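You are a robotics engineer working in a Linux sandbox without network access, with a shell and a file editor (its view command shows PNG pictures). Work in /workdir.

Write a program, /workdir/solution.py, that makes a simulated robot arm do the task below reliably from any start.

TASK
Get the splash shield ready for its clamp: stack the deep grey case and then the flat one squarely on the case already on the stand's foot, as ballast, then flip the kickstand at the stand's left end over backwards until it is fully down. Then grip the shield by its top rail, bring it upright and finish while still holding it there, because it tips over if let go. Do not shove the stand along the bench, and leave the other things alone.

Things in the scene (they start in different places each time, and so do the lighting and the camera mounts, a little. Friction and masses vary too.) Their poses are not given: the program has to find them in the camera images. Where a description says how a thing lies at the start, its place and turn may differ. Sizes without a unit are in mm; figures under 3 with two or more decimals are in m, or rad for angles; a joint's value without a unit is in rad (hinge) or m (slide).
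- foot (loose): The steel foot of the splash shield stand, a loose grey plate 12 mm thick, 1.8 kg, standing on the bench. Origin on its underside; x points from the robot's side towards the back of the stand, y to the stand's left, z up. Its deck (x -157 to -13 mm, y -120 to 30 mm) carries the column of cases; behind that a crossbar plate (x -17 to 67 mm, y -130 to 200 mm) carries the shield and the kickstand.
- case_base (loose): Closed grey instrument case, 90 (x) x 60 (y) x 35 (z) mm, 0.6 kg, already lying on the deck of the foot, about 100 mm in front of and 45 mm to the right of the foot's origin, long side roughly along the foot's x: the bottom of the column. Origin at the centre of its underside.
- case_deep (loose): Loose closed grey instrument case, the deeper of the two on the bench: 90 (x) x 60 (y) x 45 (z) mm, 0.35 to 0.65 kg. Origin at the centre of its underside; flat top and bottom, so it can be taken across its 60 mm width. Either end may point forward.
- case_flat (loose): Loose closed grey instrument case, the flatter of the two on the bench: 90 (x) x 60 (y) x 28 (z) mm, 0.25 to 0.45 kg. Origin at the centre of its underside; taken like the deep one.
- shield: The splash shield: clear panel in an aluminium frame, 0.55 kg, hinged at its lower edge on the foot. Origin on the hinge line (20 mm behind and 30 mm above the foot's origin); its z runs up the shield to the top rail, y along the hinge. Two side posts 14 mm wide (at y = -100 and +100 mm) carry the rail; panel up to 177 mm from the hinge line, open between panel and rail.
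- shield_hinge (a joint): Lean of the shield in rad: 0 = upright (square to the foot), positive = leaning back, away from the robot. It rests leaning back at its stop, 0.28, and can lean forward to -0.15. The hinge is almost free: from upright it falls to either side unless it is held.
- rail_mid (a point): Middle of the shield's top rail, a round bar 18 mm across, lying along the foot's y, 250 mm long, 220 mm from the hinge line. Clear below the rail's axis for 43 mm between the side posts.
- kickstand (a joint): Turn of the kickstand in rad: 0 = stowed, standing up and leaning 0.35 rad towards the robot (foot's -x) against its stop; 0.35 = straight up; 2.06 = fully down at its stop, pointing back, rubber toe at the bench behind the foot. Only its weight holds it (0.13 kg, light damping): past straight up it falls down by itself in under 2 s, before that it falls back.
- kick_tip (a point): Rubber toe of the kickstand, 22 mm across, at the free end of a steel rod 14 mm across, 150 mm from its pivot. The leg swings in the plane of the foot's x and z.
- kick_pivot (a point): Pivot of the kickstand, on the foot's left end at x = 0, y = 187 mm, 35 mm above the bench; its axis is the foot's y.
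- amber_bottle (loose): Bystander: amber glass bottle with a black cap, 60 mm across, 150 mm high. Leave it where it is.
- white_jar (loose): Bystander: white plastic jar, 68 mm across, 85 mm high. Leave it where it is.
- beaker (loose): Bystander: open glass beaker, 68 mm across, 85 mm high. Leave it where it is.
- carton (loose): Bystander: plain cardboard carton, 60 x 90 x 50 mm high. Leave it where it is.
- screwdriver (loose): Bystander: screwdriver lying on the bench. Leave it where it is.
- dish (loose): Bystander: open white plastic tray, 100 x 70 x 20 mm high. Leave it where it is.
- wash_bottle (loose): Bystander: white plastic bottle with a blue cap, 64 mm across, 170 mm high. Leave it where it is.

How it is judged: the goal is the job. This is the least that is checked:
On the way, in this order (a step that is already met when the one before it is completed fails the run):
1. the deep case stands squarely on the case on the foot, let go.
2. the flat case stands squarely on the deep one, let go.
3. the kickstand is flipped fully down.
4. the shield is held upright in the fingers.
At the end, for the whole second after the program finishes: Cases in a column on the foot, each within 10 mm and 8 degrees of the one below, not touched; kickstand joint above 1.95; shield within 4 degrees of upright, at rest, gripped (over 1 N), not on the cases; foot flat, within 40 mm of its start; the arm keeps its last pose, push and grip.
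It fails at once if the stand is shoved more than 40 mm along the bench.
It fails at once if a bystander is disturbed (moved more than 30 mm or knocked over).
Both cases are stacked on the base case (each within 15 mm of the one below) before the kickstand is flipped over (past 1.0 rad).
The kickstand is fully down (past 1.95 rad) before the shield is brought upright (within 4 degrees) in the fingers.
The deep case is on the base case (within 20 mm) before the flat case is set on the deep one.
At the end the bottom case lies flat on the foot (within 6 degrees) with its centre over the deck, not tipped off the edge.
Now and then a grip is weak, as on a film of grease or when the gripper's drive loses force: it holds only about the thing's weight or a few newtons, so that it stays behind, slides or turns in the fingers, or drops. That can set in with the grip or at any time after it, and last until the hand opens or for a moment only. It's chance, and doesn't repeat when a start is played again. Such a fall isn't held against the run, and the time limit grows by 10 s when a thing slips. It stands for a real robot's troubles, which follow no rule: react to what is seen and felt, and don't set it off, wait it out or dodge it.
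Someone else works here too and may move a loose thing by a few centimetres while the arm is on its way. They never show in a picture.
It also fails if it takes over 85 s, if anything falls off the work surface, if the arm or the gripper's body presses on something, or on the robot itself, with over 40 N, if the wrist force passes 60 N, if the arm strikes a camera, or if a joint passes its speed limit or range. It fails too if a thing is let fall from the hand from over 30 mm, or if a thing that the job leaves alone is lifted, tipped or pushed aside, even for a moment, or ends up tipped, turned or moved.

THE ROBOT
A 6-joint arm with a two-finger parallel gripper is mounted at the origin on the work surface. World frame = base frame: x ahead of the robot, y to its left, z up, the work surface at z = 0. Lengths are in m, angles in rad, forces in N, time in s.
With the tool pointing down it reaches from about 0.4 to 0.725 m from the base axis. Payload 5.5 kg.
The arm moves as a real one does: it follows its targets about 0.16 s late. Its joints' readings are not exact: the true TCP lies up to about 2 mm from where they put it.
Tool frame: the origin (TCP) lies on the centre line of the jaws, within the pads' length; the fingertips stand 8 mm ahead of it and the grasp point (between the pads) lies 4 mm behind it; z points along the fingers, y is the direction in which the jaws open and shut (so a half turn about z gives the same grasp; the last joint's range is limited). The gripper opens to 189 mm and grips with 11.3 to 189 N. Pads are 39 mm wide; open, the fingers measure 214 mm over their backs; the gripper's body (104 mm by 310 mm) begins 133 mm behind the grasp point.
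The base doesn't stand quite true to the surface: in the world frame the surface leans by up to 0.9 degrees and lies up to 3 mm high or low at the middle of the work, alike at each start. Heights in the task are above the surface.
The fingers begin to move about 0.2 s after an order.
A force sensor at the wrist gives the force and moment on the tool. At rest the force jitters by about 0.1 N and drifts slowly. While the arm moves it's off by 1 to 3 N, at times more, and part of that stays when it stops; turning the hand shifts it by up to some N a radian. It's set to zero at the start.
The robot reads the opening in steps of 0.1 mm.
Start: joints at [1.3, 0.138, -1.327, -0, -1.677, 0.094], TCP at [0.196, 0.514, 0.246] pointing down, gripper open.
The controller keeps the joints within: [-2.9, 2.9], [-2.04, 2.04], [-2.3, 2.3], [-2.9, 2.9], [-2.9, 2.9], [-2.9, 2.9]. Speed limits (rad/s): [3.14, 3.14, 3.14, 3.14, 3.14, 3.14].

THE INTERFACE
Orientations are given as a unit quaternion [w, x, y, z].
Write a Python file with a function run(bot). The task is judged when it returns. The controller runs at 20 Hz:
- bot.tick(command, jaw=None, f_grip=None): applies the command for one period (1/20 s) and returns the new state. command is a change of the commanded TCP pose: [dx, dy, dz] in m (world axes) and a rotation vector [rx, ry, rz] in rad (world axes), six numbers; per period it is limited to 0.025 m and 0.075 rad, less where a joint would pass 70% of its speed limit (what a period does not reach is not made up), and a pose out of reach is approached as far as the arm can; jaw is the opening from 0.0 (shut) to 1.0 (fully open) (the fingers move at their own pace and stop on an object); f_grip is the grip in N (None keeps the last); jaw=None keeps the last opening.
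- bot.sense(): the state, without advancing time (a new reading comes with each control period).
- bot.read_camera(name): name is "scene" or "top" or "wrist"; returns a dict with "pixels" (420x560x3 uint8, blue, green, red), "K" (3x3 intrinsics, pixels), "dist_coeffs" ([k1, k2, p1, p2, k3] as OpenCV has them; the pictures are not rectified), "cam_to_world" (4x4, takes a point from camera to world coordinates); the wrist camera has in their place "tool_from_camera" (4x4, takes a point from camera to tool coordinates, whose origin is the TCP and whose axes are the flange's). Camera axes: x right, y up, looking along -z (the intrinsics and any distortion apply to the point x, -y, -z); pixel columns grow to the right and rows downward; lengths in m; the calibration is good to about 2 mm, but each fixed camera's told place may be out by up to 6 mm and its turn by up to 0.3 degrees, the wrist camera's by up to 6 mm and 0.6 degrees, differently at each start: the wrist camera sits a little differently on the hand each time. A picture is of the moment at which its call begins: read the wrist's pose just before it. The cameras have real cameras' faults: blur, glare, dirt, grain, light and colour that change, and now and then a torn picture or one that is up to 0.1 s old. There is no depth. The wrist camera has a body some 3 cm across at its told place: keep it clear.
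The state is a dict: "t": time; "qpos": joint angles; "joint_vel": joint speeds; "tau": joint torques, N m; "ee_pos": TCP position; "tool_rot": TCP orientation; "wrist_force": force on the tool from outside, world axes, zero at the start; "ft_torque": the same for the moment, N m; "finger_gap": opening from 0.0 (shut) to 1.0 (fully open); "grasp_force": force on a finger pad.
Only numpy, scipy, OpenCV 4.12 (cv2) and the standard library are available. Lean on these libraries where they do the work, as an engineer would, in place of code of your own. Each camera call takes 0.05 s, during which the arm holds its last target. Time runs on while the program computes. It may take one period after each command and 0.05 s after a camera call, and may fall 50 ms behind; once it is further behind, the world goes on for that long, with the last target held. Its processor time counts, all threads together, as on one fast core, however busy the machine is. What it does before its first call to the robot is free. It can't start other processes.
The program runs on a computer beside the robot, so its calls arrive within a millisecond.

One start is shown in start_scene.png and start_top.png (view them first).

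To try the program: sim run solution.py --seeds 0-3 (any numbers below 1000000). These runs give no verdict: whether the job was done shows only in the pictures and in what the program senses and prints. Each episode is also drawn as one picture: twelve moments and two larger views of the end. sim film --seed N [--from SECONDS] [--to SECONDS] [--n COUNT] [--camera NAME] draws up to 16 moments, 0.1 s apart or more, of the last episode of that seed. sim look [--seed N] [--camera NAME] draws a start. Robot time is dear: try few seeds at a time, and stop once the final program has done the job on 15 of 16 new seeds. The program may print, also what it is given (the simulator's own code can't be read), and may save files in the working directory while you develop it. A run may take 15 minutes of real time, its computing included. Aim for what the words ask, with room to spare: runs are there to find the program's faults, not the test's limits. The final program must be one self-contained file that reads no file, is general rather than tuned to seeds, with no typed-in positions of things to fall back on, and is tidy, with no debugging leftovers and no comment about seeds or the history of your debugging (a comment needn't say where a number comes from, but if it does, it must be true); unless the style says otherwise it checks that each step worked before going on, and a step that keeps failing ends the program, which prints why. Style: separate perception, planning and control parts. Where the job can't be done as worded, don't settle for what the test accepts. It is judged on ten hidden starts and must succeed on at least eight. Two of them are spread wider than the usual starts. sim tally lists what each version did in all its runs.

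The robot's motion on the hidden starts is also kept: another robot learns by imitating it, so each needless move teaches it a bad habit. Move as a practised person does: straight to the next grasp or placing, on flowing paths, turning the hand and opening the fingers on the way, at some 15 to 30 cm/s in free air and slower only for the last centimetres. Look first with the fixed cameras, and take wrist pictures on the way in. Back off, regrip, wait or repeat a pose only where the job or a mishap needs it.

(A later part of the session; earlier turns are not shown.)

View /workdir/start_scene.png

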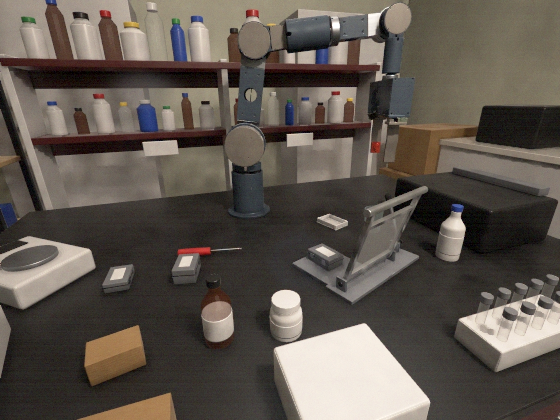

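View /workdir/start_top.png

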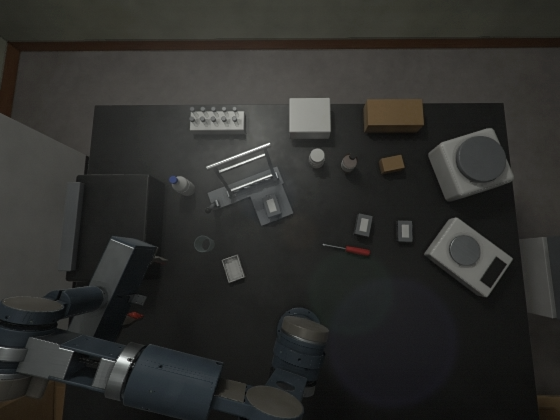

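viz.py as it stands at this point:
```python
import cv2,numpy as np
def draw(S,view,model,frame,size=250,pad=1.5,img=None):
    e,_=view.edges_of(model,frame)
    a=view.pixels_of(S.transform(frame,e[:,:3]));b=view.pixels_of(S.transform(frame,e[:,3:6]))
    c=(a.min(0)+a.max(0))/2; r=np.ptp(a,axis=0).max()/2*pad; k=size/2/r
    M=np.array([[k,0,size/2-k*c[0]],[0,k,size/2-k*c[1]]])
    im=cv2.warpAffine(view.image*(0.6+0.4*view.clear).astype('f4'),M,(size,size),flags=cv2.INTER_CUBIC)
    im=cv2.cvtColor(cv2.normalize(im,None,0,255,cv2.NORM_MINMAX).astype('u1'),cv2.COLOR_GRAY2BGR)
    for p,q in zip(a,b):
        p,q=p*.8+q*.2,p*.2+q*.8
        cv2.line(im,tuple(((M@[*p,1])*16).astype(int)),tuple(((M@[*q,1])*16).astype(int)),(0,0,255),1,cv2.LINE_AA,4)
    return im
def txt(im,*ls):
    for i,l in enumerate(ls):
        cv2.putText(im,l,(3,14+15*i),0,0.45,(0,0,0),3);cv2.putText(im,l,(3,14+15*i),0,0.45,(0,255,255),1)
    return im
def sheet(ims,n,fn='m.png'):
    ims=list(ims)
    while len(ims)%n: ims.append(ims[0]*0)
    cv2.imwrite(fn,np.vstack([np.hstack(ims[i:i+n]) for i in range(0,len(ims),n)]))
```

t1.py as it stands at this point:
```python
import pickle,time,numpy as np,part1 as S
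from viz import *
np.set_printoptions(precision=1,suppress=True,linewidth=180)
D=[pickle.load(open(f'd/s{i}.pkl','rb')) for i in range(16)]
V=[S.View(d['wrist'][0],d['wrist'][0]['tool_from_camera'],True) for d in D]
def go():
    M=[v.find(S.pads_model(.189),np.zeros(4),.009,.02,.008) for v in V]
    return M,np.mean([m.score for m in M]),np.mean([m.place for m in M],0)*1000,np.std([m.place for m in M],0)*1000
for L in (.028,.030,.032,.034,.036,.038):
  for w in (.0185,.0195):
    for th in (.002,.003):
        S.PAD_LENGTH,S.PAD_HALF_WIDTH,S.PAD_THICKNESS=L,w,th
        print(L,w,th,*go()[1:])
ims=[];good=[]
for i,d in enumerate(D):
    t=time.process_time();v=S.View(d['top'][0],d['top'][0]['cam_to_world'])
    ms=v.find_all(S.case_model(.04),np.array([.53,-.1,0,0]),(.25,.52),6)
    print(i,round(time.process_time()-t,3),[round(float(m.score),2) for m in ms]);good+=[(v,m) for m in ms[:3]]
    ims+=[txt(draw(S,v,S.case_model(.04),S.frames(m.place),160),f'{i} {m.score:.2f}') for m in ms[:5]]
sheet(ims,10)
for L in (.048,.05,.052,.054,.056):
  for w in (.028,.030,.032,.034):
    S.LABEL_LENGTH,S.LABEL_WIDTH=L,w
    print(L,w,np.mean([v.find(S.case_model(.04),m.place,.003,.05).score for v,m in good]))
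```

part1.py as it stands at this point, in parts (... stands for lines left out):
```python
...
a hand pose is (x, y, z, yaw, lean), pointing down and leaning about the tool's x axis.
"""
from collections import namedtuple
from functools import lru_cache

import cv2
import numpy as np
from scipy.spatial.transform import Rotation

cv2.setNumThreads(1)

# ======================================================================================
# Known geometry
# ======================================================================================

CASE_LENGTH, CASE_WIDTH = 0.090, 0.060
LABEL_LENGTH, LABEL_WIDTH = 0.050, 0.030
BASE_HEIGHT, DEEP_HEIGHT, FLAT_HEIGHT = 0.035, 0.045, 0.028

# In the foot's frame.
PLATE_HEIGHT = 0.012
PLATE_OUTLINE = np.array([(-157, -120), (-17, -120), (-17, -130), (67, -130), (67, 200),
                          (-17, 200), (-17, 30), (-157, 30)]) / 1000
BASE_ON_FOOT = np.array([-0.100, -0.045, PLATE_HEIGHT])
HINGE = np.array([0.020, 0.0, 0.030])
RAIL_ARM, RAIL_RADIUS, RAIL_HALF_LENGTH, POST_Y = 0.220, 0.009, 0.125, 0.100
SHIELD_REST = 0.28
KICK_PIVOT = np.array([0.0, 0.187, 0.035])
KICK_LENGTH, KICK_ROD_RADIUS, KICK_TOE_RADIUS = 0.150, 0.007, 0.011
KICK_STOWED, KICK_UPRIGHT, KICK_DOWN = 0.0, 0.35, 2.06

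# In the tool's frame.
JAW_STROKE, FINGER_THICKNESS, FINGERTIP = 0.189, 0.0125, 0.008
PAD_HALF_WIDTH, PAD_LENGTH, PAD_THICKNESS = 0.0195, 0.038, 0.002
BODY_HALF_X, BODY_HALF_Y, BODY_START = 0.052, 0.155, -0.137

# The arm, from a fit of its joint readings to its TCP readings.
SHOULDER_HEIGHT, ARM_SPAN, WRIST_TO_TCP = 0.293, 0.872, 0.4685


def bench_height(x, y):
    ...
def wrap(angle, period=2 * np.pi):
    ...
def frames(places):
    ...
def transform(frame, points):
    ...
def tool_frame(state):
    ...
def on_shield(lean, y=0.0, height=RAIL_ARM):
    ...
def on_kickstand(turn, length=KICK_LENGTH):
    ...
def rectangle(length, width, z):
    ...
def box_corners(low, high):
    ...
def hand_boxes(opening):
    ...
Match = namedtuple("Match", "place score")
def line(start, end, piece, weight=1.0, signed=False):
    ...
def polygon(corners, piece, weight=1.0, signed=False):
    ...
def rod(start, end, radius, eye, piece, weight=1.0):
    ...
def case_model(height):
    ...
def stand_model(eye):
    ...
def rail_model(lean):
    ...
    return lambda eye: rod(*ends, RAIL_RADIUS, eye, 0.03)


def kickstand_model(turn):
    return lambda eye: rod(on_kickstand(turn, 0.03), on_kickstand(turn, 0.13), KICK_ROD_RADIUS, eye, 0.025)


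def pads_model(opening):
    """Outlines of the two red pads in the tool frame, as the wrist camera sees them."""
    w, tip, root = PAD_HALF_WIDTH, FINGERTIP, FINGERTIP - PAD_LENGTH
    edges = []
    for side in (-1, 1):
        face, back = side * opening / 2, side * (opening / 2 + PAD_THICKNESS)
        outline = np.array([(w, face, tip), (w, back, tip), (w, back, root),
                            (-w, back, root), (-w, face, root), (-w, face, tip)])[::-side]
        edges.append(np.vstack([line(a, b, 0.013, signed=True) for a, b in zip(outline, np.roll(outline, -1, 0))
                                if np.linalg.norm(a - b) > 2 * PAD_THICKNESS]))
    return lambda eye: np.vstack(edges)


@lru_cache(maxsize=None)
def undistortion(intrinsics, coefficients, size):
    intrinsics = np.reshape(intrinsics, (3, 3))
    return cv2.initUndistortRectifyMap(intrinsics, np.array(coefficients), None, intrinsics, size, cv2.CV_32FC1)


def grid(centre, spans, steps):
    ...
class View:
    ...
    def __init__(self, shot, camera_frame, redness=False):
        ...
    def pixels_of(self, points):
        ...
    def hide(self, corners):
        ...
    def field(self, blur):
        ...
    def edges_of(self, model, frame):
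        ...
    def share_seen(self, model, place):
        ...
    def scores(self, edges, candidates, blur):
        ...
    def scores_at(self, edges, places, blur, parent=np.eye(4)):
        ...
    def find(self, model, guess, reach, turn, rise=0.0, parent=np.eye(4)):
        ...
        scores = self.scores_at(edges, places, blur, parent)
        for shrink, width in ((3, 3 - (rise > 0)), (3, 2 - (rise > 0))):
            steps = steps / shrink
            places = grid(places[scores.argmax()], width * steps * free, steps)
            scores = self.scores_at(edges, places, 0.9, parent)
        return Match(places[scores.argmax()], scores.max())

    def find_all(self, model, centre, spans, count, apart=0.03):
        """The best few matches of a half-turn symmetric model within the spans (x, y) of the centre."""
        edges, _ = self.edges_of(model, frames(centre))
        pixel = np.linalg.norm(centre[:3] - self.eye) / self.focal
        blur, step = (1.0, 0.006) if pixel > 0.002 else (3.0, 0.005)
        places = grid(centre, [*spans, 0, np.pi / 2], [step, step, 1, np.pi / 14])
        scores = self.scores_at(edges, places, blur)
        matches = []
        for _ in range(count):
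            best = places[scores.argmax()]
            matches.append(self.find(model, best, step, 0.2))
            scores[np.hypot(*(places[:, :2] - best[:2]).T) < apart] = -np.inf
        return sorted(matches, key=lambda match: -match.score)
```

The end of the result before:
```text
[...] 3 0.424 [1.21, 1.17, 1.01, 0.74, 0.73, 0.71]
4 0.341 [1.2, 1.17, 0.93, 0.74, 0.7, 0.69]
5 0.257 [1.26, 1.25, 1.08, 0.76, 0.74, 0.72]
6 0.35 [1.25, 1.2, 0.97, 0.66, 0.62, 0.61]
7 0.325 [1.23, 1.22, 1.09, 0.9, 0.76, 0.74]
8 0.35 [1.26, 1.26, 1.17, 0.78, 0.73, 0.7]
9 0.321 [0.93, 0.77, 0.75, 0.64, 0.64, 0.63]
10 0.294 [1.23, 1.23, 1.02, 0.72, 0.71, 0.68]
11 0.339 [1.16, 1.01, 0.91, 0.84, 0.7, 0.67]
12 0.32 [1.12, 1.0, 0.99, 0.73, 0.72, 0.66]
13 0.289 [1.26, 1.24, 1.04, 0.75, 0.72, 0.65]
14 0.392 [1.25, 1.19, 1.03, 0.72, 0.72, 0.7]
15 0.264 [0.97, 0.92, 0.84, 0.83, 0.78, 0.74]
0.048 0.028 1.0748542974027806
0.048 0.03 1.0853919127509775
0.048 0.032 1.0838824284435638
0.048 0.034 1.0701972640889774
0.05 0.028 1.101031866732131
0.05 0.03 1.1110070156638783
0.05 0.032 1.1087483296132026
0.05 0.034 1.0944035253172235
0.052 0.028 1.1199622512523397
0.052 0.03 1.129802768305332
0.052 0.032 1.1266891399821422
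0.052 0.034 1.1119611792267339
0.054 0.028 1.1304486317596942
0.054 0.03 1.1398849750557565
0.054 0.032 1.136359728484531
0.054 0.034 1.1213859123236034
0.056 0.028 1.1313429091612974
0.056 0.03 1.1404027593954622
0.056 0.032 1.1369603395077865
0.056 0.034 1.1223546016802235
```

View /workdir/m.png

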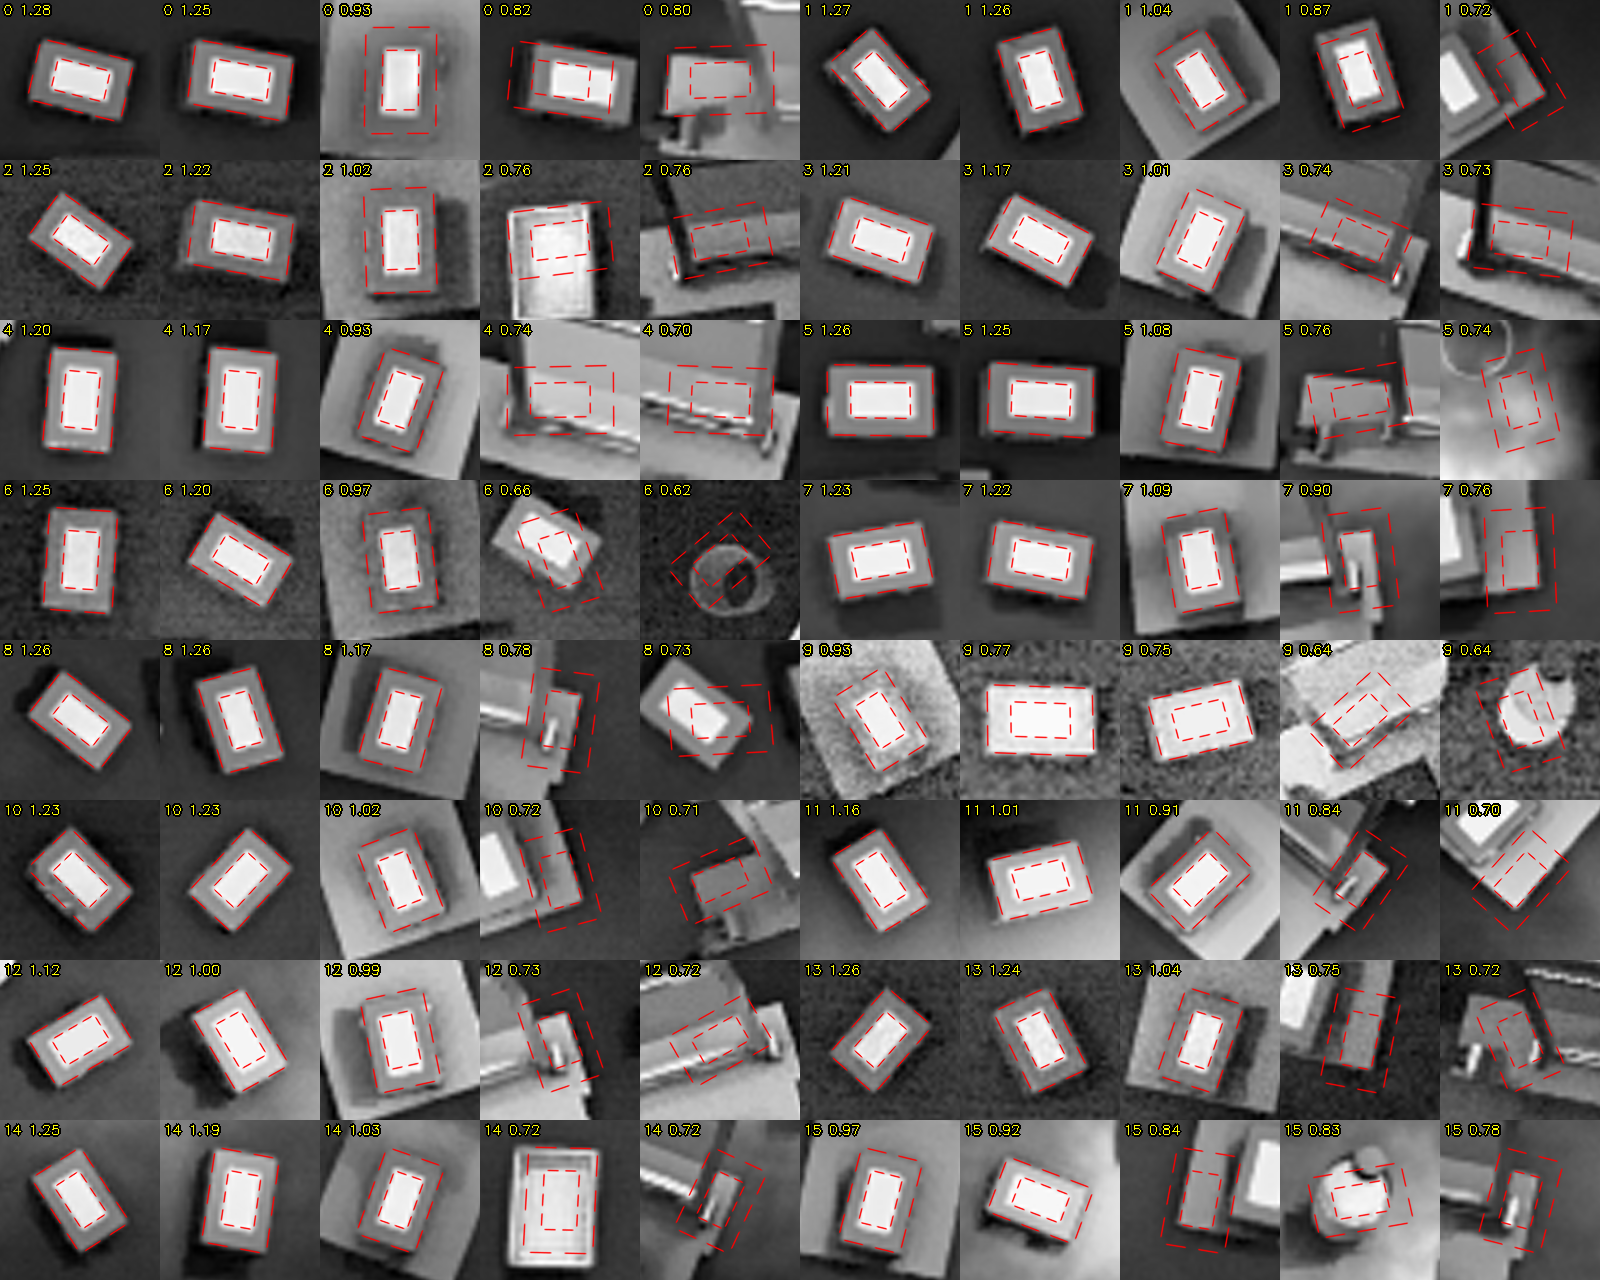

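```bash
cd /workdir; sed -i 's/LABEL_LENGTH, LABEL_WIDTH = 0.050, 0.030/LABEL_LENGTH, LABEL_WIDTH = 0.054, 0.030/' part1.py; cat > t2.py <<'E'
import pickle,time,numpy as np,part1 as S
from viz import *
from scipy.optimize import minimize
np.set_printoptions(precision=2,suppress=True,linewidth=180)
D=[pickle.load(open(f'd/s{i}.pkl','rb')) for i in range(16)]
V=[S.View(d['wrist'][0],d['wrist'][0]['tool_from_camera'],True) for d in D]
def model(p,opening=.189):
    w,tip,root,f,b=np.array(p)/1000
    edges=[]
    for side in (-1, 1):
        face, back = side * (opening / 2+f), side * (opening / 2 + b)
        o = np.array([(w, face, tip), (w, back, tip), (w, back, root),(-w, back, root), (-w, face, root), (-w, face, tip)])[::-side]
        edges.append(np.vstack([S.line(a, b, 0.013, signed=True) for a, b in zip(o, np.roll(o, -1, 0)) if np.linalg.norm(a - b) > .008]))
    return np.vstack(edges)
p=np.array([18,8,-30,0,3.])
P=np.array([v.find(lambda e:model(p),np.zeros(4),.009,0,0).place for v in V])*1000
def sc(v,e,x,bl=1.2): return -v.scores(e,S.frames([x/1000]),bl)[0]
for it in range(8):
    e=model(p)
    P=np.array([minimize(lambda x:sc(v,e,x),x,method='Nelder-Mead',options=dict(initial_simplex=np.vstack([x,x+np.diag([1,1,2,6])]),xatol=.05,fatol=1e-4)).x for v,x in zip(V,P)])
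    m=P.mean(0); P[:,2]-=m[2]
    r=minimize(lambda p:np.mean([sc(v,model(p),x,2 if it<2 else 1.2) for v,x in zip(V,P)]),p,method='Nelder-Mead',options=dict(initial_simplex=np.vstack([p,p+np.diag([-1,-2,-3,-1,1])]),xatol=.05,fatol=1e-4));p=r.x
    print(p,r.fun,m,P.std(0))
print(P)
sheet([draw(S,v,lambda e:model(p),S.frames(x/1000),900,1.05)[320:580] for v,x in zip(V,P)][:12],2)
E
OMP_NUM_THREADS=1 python3 t2.py
```

View /workdir/m.png

```text
[ 17.78   5.33 -40.17  -0.21   3.29] -1.5021493026454533 [-0.59 -0.08 -3.52  1.79] [ 2.34  2.55  3.08 10.04]
[ 15.9    0.9  -34.89  -1.9    5.57] -1.5800124792382122 [-0.56 -0.26  0.49 -0.51] [2.36 2.64 2.59 5.35]
[ 15.91   0.78 -34.8   -1.93   5.57] -1.4413703426718711 [-0.5  -0.28  0.06 -0.66] [2.37 2.66 2.69 5.54]
[ 15.91   0.78 -34.8   -1.93   5.57] -1.4417882326990366 [-0.47 -0.29  0.   -0.8 ] [2.36 2.67 2.68 5.84]
[ 15.92   0.74 -34.84  -1.92   5.53] -1.44165654797107 [-0.47 -0.28 -0.01 -0.74] [2.36 2.66 2.68 5.75]
[ 15.92   0.75 -34.83  -1.92   5.54] -1.4418220782652496 [-0.47 -0.28  0.   -0.68] [2.37 2.66 2.68 5.65]
[ 15.92   0.74 -34.84  -1.92   5.53] -1.4419176695868372 [-0.47 -0.28 -0.   -0.74] [2.37 2.66 2.68 5.62]
[ 15.92   0.74 -34.82  -1.92   5.54] -1.4417933257296682 [-0.47 -0.28  0.01 -0.69] [2.37 2.66 2.67 5.64]
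[[-2.97  1.06 -1.27 -4.6 ]
 [-2.2  -4.37  0.15 -3.62]
 [-3.9   1.43  1.49  5.7 ]
 [ 0.71 -0.39 -1.67 -7.96]
 [ 1.23 -0.29  5.42 -4.24]
 [ 4.72  1.34  3.26  8.23]
 [-0.14  1.17 -3.8  -5.03]
 [-0.39 -1.23 -0.27 -9.07]
 [-0.87 -1.48 -0.6   6.48]
 [ 1.09  2.59 -0.14  2.6 ]
 [-2.83 -4.51  3.77 -7.6 ]
 [-4.48  2.63  3.11  6.85]
 [ 2.43 -0.99 -3.19 -2.29]
 [ 0.91  3.72 -2.95  5.67]
 [-1.66  0.81 -0.14 -1.37]
 [ 0.79 -5.96 -3.17 -0.78]]
```

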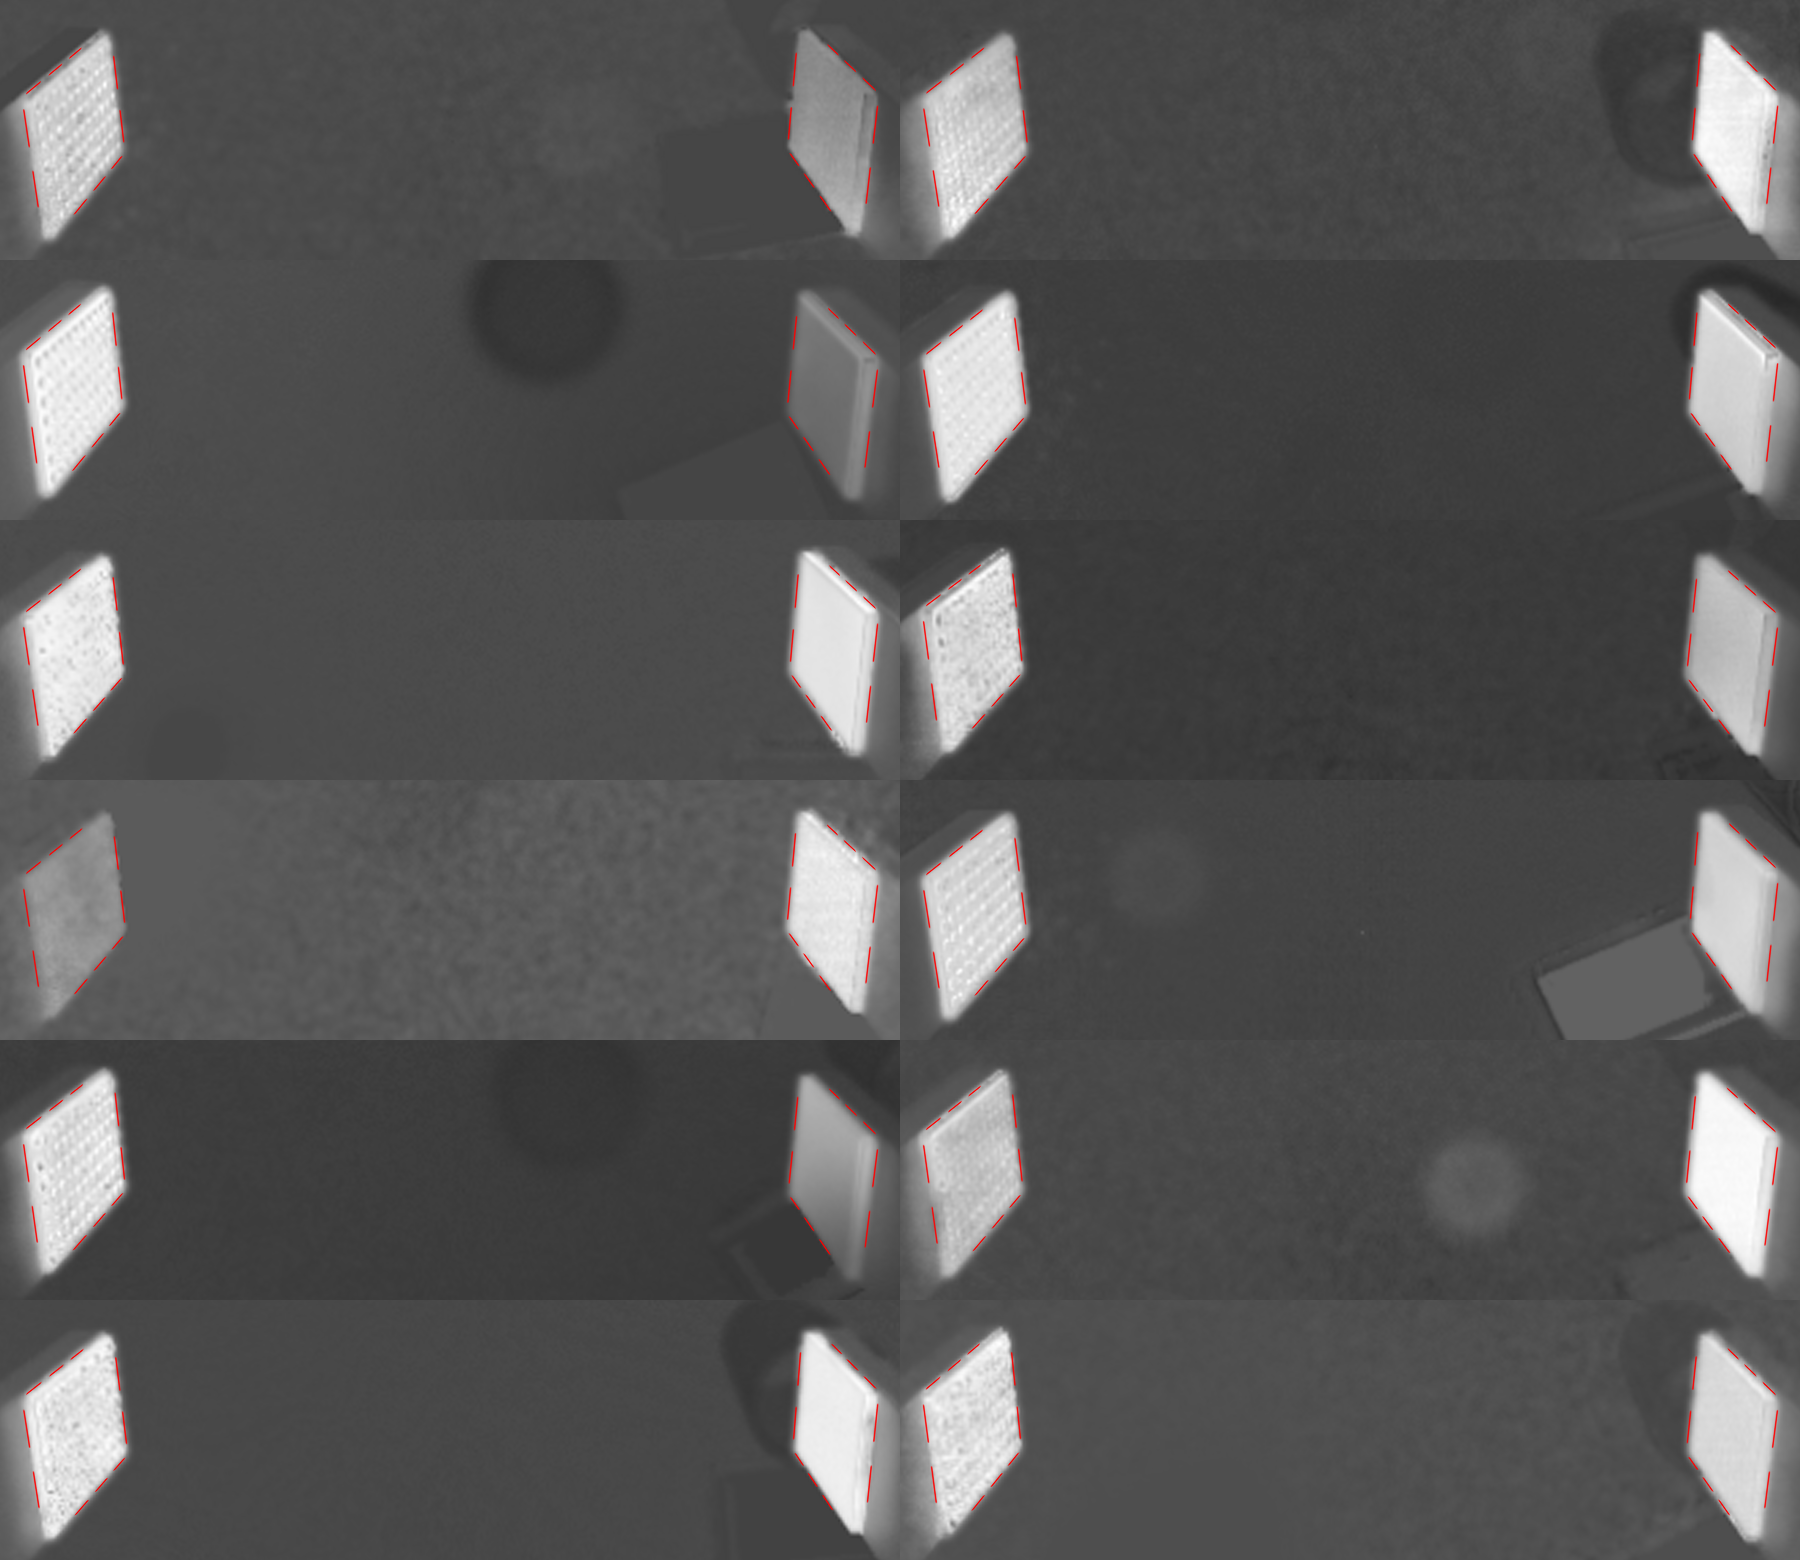

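```bash
cd /workdir; python3 - <<'E'
s=open('part1.py').read()
s=s.replace("PAD_HALF_WIDTH, PAD_LENGTH, PAD_THICKNESS = 0.0195, 0.038, 0.002","FINGER_HALF_WIDTH = 0.0195").replace("PAD_HALF_WIDTH","FINGER_HALF_WIDTH")
a=s.index("def pads_model");b=s.index("@lru_cache")
s=s[:a]+'''def bottle_model(eye):
    """The body of an upright jar or bottle, brighter than the bench."""
    side = np.cross([0, 0, 1], eye)
    side *= BOTTLE_RADIUS / np.linalg.norm(side)
    low, high = np.array([0, 0, 0.025]), np.array([0, 0, 0.070])
    if eye[2] < 1.5 * np.hypot(*eye[:2]):
        return np.vstack([line(side + low, side + high, 0.015, signed=True),
                          line(high - side, low - side, 0.015, signed=True)])
    turns = np.arange(12) * np.pi / 6
    return polygon(BOTTLE_RADIUS * np.c_[np.cos(turns), np.sin(turns), 0 * turns] + high, 0.02, signed=True)


def pads_model(eye):
    """Outlines of the red pads of the open hand in the tool frame, fitted to wrist pictures."""
    x, tip, root, face, back = 0.0159, 0.0007, -0.0348, 0.0926, 0.1000
    sides = np.array([[(x, back, root), (x, back, tip)], [(-x, back, root), (x, back, root)],
                      [(-x, face, tip), (-x, face, root)], [(x, face, tip), (-x, face, tip)]])
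    return np.vstack([line(a, b, 0.013, signed=True) for a, b in [*sides, *(sides[:, ::-1] * [1, -1, 1])]])


'''+s[b:]
s=s.replace("\n# In the foot's frame.","BOTTLE_RADIUS, BOTTLE_HEIGHT = 0.032, 0.150\n\n# In the foot's frame.")
s=s[:s.index("    def find_all")]
s+='''    def find_all(self, model, places, blur, count, apart=0.04):
        """Matches at the few best separate spots among the places, best first."""
        edges, _ = self.edges_of(model, frames(places.mean(0)))
        scores = self.scores_at(edges, places, blur)
        matches = []
        for _ in range(count):
            best = places[scores.argmax()]
            matches.append(self.find(model, best, 0.008, 0.15 * (np.ptp(places[:, 3]) > 0)))
            scores[np.hypot(*(places[:, :2] - best[:2]).T) < apart] = -np.inf
        return sorted(matches, key=lambda match: -match.score)


def on_bench(places, lift=0.0):
    places = np.array(places, float)
    places[..., 2] = bench_height(places[..., 0], places[..., 1]) + lift
    return places


def near_plate(stand, places, margin):
    """Which of the places lie within the margin of the foot's deck or crossbar."""
    x, y, _ = transform(np.linalg.inv(frames(stand)), np.atleast_2d(places)[:, :3]).T
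    deck, crossbar = PLATE_OUTLINE[[0, 6]], PLATE_OUTLINE[[2, 4]]
    return np.any([(x > low[0] - margin) & (x < high[0] + margin) & (y > low[1] - margin) & (y < high[1] + margin)
                   for low, high in (deck, crossbar)], axis=0)


def work_area(step, turn, turn_step):
    """Places on the bench all over the ground that the arm can work on."""
    places = grid(np.array([0.55, 0, 0, 0]), [0.30, 0.60, 0, turn], [step, step, 1, turn_step])
    radius = np.hypot(places[:, 0], places[:, 1])
    return on_bench(places[(radius > 0.33) & (radius < 0.82)])


def steady_shot(bot, name):
    """The median of three pictures of a still scene: less grain, and no torn frame."""
    shots = [bot.read_camera(name) for _ in range(3)]
    a, b, c = (shot["pixels"] for shot in shots)
    return dict(shots[0], pixels=np.maximum(np.minimum(a, b), np.minimum(np.maximum(a, b), c)))


def calibrate_wrist_camera(shot):
    """The wrist camera's frame in the tool frame, corrected by where it sees the open pads."""
    view = View(shot, shot["tool_from_camera"], redness=True)
    edges = pads_model(view.eye)
    guess = view.find(pads_model, np.zeros(4), 0.009, 0).place
    simplex = np.vstack([guess, guess + np.diag([0.001, 0.001, 0.002, 0.006])])
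    fit = minimize(lambda place: -view.scores(edges, frames([place]), 1.2)[0], guess, method="Nelder-Mead",
                   options={"initial_simplex": simplex, "xatol": 1e-4, "fatol": 1e-3})
    if -fit.fun < 0.7:
        return shot["tool_from_camera"]
    return np.linalg.inv(frames(fit.x)) @ shot["tool_from_camera"]


Survey = namedtuple("Survey", "stand base deep flat bottles")


def survey(top_shot, side_shot):
    """Places of all that matters, from the two fixed cameras; None if something is missing."""
    top, side = (View(shot, shot["cam_to_world"]) for shot in (top_shot, side_shot))
    stand, stand_score = top.find_all(stand_model, work_area(0.014, 1.1, 0.11), 2.0, 3)[0]
    base, base_score = top.find(case_model(BASE_HEIGHT), np.r_[transform(frames(stand), BASE_ON_FOOT), stand[3]],
                                0.025, 0.3)

    # Bring the side camera into line with the top one, so that their parallax tells heights.
    side_frame = side_shot["cam_to_world"].copy()
    side_frame[:2, 3] += (stand - side.find(stand_model, stand, 0.025, 0.02).place)[:2]
    side = View(side_shot, side_frame)

    area = work_area(0.007, np.pi / 2 - 0.1, np.pi / 13)
    spots = top.find_all(case_model(BASE_HEIGHT), area[~near_plate(stand, area, 0.025)], 1.0, 8)
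    options = []
    for height in (DEEP_HEIGHT, FLAT_HEIGHT):
        model = case_model(height)
        matches = [top.find(model, spot.place, 0.005, 0.0) for spot in spots]
        options.append([Match(m.place, m.score + side.find(model, m.place, 0.006, 0.05).score) for m in matches])
    pairs = [(deep, flat) for deep in options[0] for flat in options[1]
             if np.hypot(*(deep.place - flat.place)[:2]) > CASE_WIDTH]
    deep, flat = max(pairs, key=lambda pair: pair[0].score + pair[1].score)

    area = work_area(0.006, 0, 1)
    free = ~near_plate(stand, area, 0.025)
    for case in (deep, flat):
        free &= np.hypot(*(area - case.place)[:, :2].T) > CASE_WIDTH
    rounds = top.find_all(bottle_model, area[free], 1.0, 8)
    rounds = [Match(m.place, m.score + side.find(bottle_model, m.place, 0.012, 0).score) for m in rounds]
    survey.dbg = (top, side, stand_score, base_score, options, rounds, side_frame[:2,3]-side_shot["cam_to_world"][:2,3])
    return Survey(stand, base, deep.place, flat.place, [m.place for m in rounds if m.score > 1.6])
'''
s=s.replace("from scipy.spatial","from scipy.optimize import minimize\nfrom scipy.spatial")
open('part1.py','w').write(s)
E
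cat > t3.py <<'E'
import pickle,time,numpy as np,part1 as S
from viz import *
np.set_printoptions(precision=2,suppress=True,linewidth=180)
ims=[]
for i in range(16):
    d=pickle.load(open(f'd/s{i}.pkl','rb'))
    class B:
        k=0
        def read_camera(s,n): s.k+=1; return d[n][s.k%3]
    t=time.process_time()
    r=S.survey(S.steady_shot(B(),'top'),S.steady_shot(B(),'scene'));t1=time.process_time()
    T=S.calibrate_wrist_camera(d['wrist'][0])
    top,side,ss,bs,op,ro,off=S.survey.dbg
    rel=S.transform(np.linalg.inv(S.frames(r.stand)),r.base[:3])
    print(i,'t %.2f %.2f'%(t1-t,time.process_time()-t1),'stand',r.stand,'%.2f base %.2f'%(ss,bs),rel*1000,'%.2f'%(r.base[3]-r.stand[3]),'off',off*1000,'cal',(T-d['wrist'][0]['tool_from_camera'])[:3,3]*1000)
    print('   ',np.array([m.score for m in op[0]]),np.array([m.score for m in op[1]]),r.deep,r.flat)
    print('   ',[(m.place[:2].round(2).tolist(),round(float(m.score),2)) for m in sorted(ro,key=lambda m:-m.score)[:5]])
    ims+=[txt(draw(S,v,m,S.frames(p),165),str(i)) for m,p in ((S.stand_model,r.stand),(S.case_model(.045),r.deep),(S.case_model(.028),r.flat)) for v in (top,side)]
sheet(ims,12)
E
OMP_NUM_THREADS=1 python3 t3.py
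```

View /workdir/m.png

```text
0 t 0.68 0.04 stand [ 0.56  0.17  0.   -0.1 ] 1.33 base 0.95 [-97.53 -40.31  12.  ] 0.08 off [14.71 -2.63] cal [ 2.9  -0.61  1.35]
    [1.96 2.48 1.22 1.   0.9  0.9  0.94 1.2 ] [2.52 1.49 1.24 0.97 1.21 1.04 0.96 1.01] [ 0.45 -0.4   0.    1.39] [ 0.46 -0.19  0.    1.32]
    [([0.71, -0.21], 2.69), ([0.63, 0.52], 2.27), ([0.78, -0.13], 2.18), ([0.32, 0.29], 1.24), ([0.69, -0.36], 1.15)]
1 t 0.67 0.04 stand [0.49 0.21 0.   0.55] 1.37 base 1.07 [-101.66  -44.86   12.  ] -0.03 off [-8.51 12.49] cal [ 2.17  4.78 -0.19]
    [1.64 2.63 1.02 0.91 1.22 1.11 1.   1.15] [2.58 1.83 0.97 1.16 1.05 1.04 0.94 0.97] [ 0.58 -0.1   0.    0.24] [ 0.42 -0.48  0.    0.66]
    [([0.64, -0.21], 2.49), ([0.62, 0.5], 2.43), ([0.6, 0.47], 2.34), ([0.73, -0.07], 1.66), ([0.64, -0.33], 1.63)]
2 t 0.65 0.03 stand [0.59 0.12 0.   0.16] 1.32 base 1.06 [-97.31 -42.39  12.  ] -0.11 off [ 7.03 -0.5 ] cal [ 3.92 -1.79 -1.39]
    [1.85 2.54 1.26 0.95 0.78 1.1  1.28 0.75] [2.23 1.84 1.42 0.95 0.8  1.14 1.   0.8 ] [ 0.56 -0.39  0.    1.39] [ 0.54 -0.2   0.    0.97]
    [([0.73, -0.08], 2.72), ([0.72, -0.22], 2.61), ([0.58, 0.51], 2.51), ([0.72, -0.32], 1.6), ([0.29, 0.26], 1.47)]
3 t 0.68 0.05 stand [ 0.61 -0.    0.   -0.31] 1.25 base 1.06 [-105.45  -45.16   12.  ] -0.09 off [ 0.47 -3.27] cal [-0.83  1.18  1.64]
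    [1.59 2.34 1.14 0.96 1.29 0.8  1.38 0.87] [2.43 1.65 1.2  1.33 1.27 0.81 1.35 1.09] [ 0.49 -0.28  0.    1.09] [ 0.43 -0.43  0.    1.27]
    [([0.75, -0.13], 2.59), ([0.66, -0.23], 2.51), ([0.69, -0.33], 1.79), ([0.69, -0.37], 1.26), ([0.31, 0.23], 1.19)]
4 t 0.67 0.05 stand [ 0.61  0.09  0.   -0.25] 1.36 base 0.97 [-98.53 -47.72  12.  ] -0.06 off [ 6.25 -4.33] cal [-1.3   0.68 -5.29]
    [1.81 1.87 0.96 1.37 1.07 1.01 1.12 0.83] [2.22 1.74 0.95 1.08 0.98 0.9  1.02 1.21] [ 0.51 -0.27  0.   -0.09] [ 0.5  -0.1   0.   -0.09]
    [([0.57, 0.52], 2.42), ([0.76, -0.05], 2.27), ([0.68, -0.2], 1.78), ([0.55, 0.48], 1.49), ([0.37, 0.34], 1.34)]
5 t 0.67 0.05 stand [ 0.61  0.05  0.   -0.12] 1.33 base 1.12 [-104.33  -46.26   12.  ] -0.11 off [0.48 2.38] cal [-4.64 -2.03 -3.29]
    [1.67 2.5  0.93 1.19 1.06 0.82 1.52 1.  ] [2.46 1.73 0.99 1.08 1.05 1.09 1.13 1.06] [ 0.48 -0.3   0.    1.48] [ 0.4  -0.21  0.    1.54]
    [([0.66, -0.2], 2.6), ([0.63, 0.51], 2.3), ([0.69, -0.1], 2.03), ([0.67, -0.33], 1.6), ([0.32, 0.37], 1.55)]
6 t 0.66 0.04 stand [0.57 0.2  0.   0.2 ] 1.34 base 1.02 [-94.89 -42.22  12.  ] -0.03 off [-2.66 -2.66] cal [ 0.08 -0.7   3.84]
    [1.96 2.35 0.96 1.1  1.07 1.07 1.11 1.02] [2.39 1.76 0.93 1.08 1.01 1.11 1.09 1.19] [ 0.48 -0.28  0.    1.02] [ 0.49 -0.11  0.   -0.06]
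    [([0.59, 0.49], 2.51), ([0.62, 0.53], 2.48), ([0.74, -0.06], 1.87), ([0.71, -0.19], 1.78), ([0.34, 0.22], 1.58)]
7 t 0.71 0.04 stand [0.54 0.28 0.   0.16] 1.35 base 1.13 [-101.74  -41.7    12.  ] 0.06 off [ 3.94 -5.07] cal [0.27 2.14 0.33]
    [2.45 1.74 1.14 0.93 0.95 1.03 1.15 1.17] [1.74 2.51 1.2  1.31 0.94 0.9  1.11 1.07] [ 0.41 -0.3   0.   -1.39] [ 0.53 -0.34  0.    1.42]
    [([0.7, -0.11], 2.82), ([0.67, -0.23], 2.5), ([0.69, -0.33], 1.73), ([0.39, 0.4], 1.58), ([0.69, -0.37], 1.17)]
8 t 0.71 0.04 stand [ 0.51  0.15  0.   -0.2 ] 1.33 base 1.20 [-96.8  -45.85  12.  ] -0.03 off [-13.15   2.74] cal [0.95 0.85 0.62]
    [2.3  1.86 0.98 1.04 0.96 0.91 1.07 1.12] [1.8  1.98 1.04 1.32 1.23 1.07 1.   1.06] [ 0.47 -0.35  0.    0.3 ] [ 0.47 -0.23  0.    0.94]
    [([0.73, -0.09], 2.79), ([0.55, 0.46], 2.55), ([0.57, 0.49], 2.51), ([0.68, -0.22], 2.49), ([0.38, 0.39], 1.42)]
9 t 0.63 0.03 stand [0.5  0.21 0.   0.42] 1.32 base 1.05 [-96.79 -41.53  12.  ] 0.09 off [15.68  0.56] cal [-1.05 -2.85  0.11]
    [0.88 1.98 1.   0.88 1.07 1.05 0.73 1.16] [2.11 1.32 0.94 1.04 0.97 1.28 1.15 0.92] [ 0.36 -0.3   0.   -1.39] [ 0.6  -0.4   0.    1.51]
    [([0.72, -0.21], 2.69), ([0.57, 0.54], 2.37), ([0.56, 0.5], 2.23), ([0.75, -0.09], 2.11), ([0.7, -0.35], 1.61)]
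10 t 0.71 0.04 stand [0.49 0.19 0.   0.35] 1.36 base 1.07 [-99.63 -48.33  12.  ] 0.06 off [-2.25 -5.06] cal [ 2.69  5.28 -3.74]
    [2.51 1.71 0.97 0.98 1.26 0.96 1.25 1.  ] [1.76 2.56 1.05 1.01 0.94 0.97 1.04 1.05] [ 0.49 -0.16  0.    0.78] [ 0.53 -0.41  0.   -0.76]
    [([0.69, -0.19], 2.62), ([0.74, -0.11], 2.11), ([0.57, 0.5], 2.1), ([0.55, 0.46], 2.0), ([0.69, -0.31], 1.64)]
11 t 0.66 0.04 stand [ 0.57  0.03  0.   -0.71] 1.32 base 0.97 [-101.22  -40.11   12.  ] -0.09 off [-3.83  1.91] cal [ 4.52 -3.35 -3.1 ]
    [1.59 2.14 1.07 1.05 1.17 0.8  0.87 0.92] [2.44 1.42 1.01 1.12 0.83 0.84 0.83 0.83] [ 0.47 -0.41  0.   -1.36] [ 0.52 -0.28  0.    0.54]
    [([0.73, -0.09], 2.44), ([0.63, 0.5], 2.42), ([0.31, 0.37], 1.9), ([0.65, -0.21], 1.9), ([0.61, 0.47], 1.45)]
12 t 0.64 0.05 stand [0.51 0.28 0.   0.31] 1.38 base 1.04 [-99.27 -47.59  12.  ] -0.09 off [-11.7   13.46] cal [-2.46  1.23  3.16]
    [1.65 2.32 1.12 0.86 0.83 1.14 1.02 1.04] [2.4  1.5  1.16 1.36 0.83 0.82 0.91 0.9 ] [ 0.55 -0.27  0.    0.51] [ 0.51 -0.09  0.   -1.02]
    [([0.6, 0.01], 2.69), ([0.65, -0.17], 2.54), ([0.65, 0.51], 2.36), ([0.36, 0.42], 1.92), ([0.73, -0.29], 1.39)]
13 t 0.66 0.04 stand [ 0.5   0.22  0.   -0.2 ] 1.26 base 1.09 [-104.31  -39.     12.  ] -0.11 off [6.33 3.45] cal [-0.86 -4.32  3.07]
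    [1.83 2.62 1.04 1.09 0.94 1.08 1.   1.03] [2.46 1.78 0.96 1.   1.04 1.09 0.88 1.29] [ 0.52 -0.27  0.    0.42] [ 0.41 -0.15  0.   -0.72]
    [([0.73, -0.08], 2.68), ([0.66, -0.2], 2.54), ([0.62, 0.49], 2.49), ([0.71, -0.34], 1.8), ([0.32, -0.57], 1.44)]
14 t 0.68 0.04 stand [ 0.6   0.02  0.   -0.35] 1.25 base 1.06 [-98.61 -44.49  12.  ] 0.06 off [1.43 2.86] cal [ 1.67 -0.74  0.28]
    [1.77 2.57 1.38 0.98 1.22 1.1  0.86 0.84] [2.49 2.07 1.55 1.06 1.12 1.17 0.74 0.92] [ 0.56 -0.44  0.   -0.15] [ 0.45 -0.23  0.    0.57]
    [([0.76, -0.08], 2.76), ([0.65, 0.49], 2.45), ([0.63, 0.45], 2.29), ([0.32, -0.57], 1.39), ([0.69, -0.35], 1.38)]
15 t 0.68 0.04 stand [ 0.56  0.1   0.   -0.17] 1.29 base 1.02 [-98.63 -48.55  12.  ] -0.06 off [-1.52  5.07] cal [-0.86  6.02  3.13]
    [1.38 1.17 1.25 1.43 1.1  0.97 0.94 1.23] [1.84 1.24 1.25 1.37 1.02 1.08 1.03 0.97] [ 0.52 -0.35  0.   -0.42] [ 0.6  -0.22  0.    1.21]
    [([0.76, -0.07], 2.67), ([0.57, 0.54], 2.48), ([0.55, 0.5], 2.4), ([0.74, -0.21], 2.38), ([0.67, -0.34], 1.29)]
```

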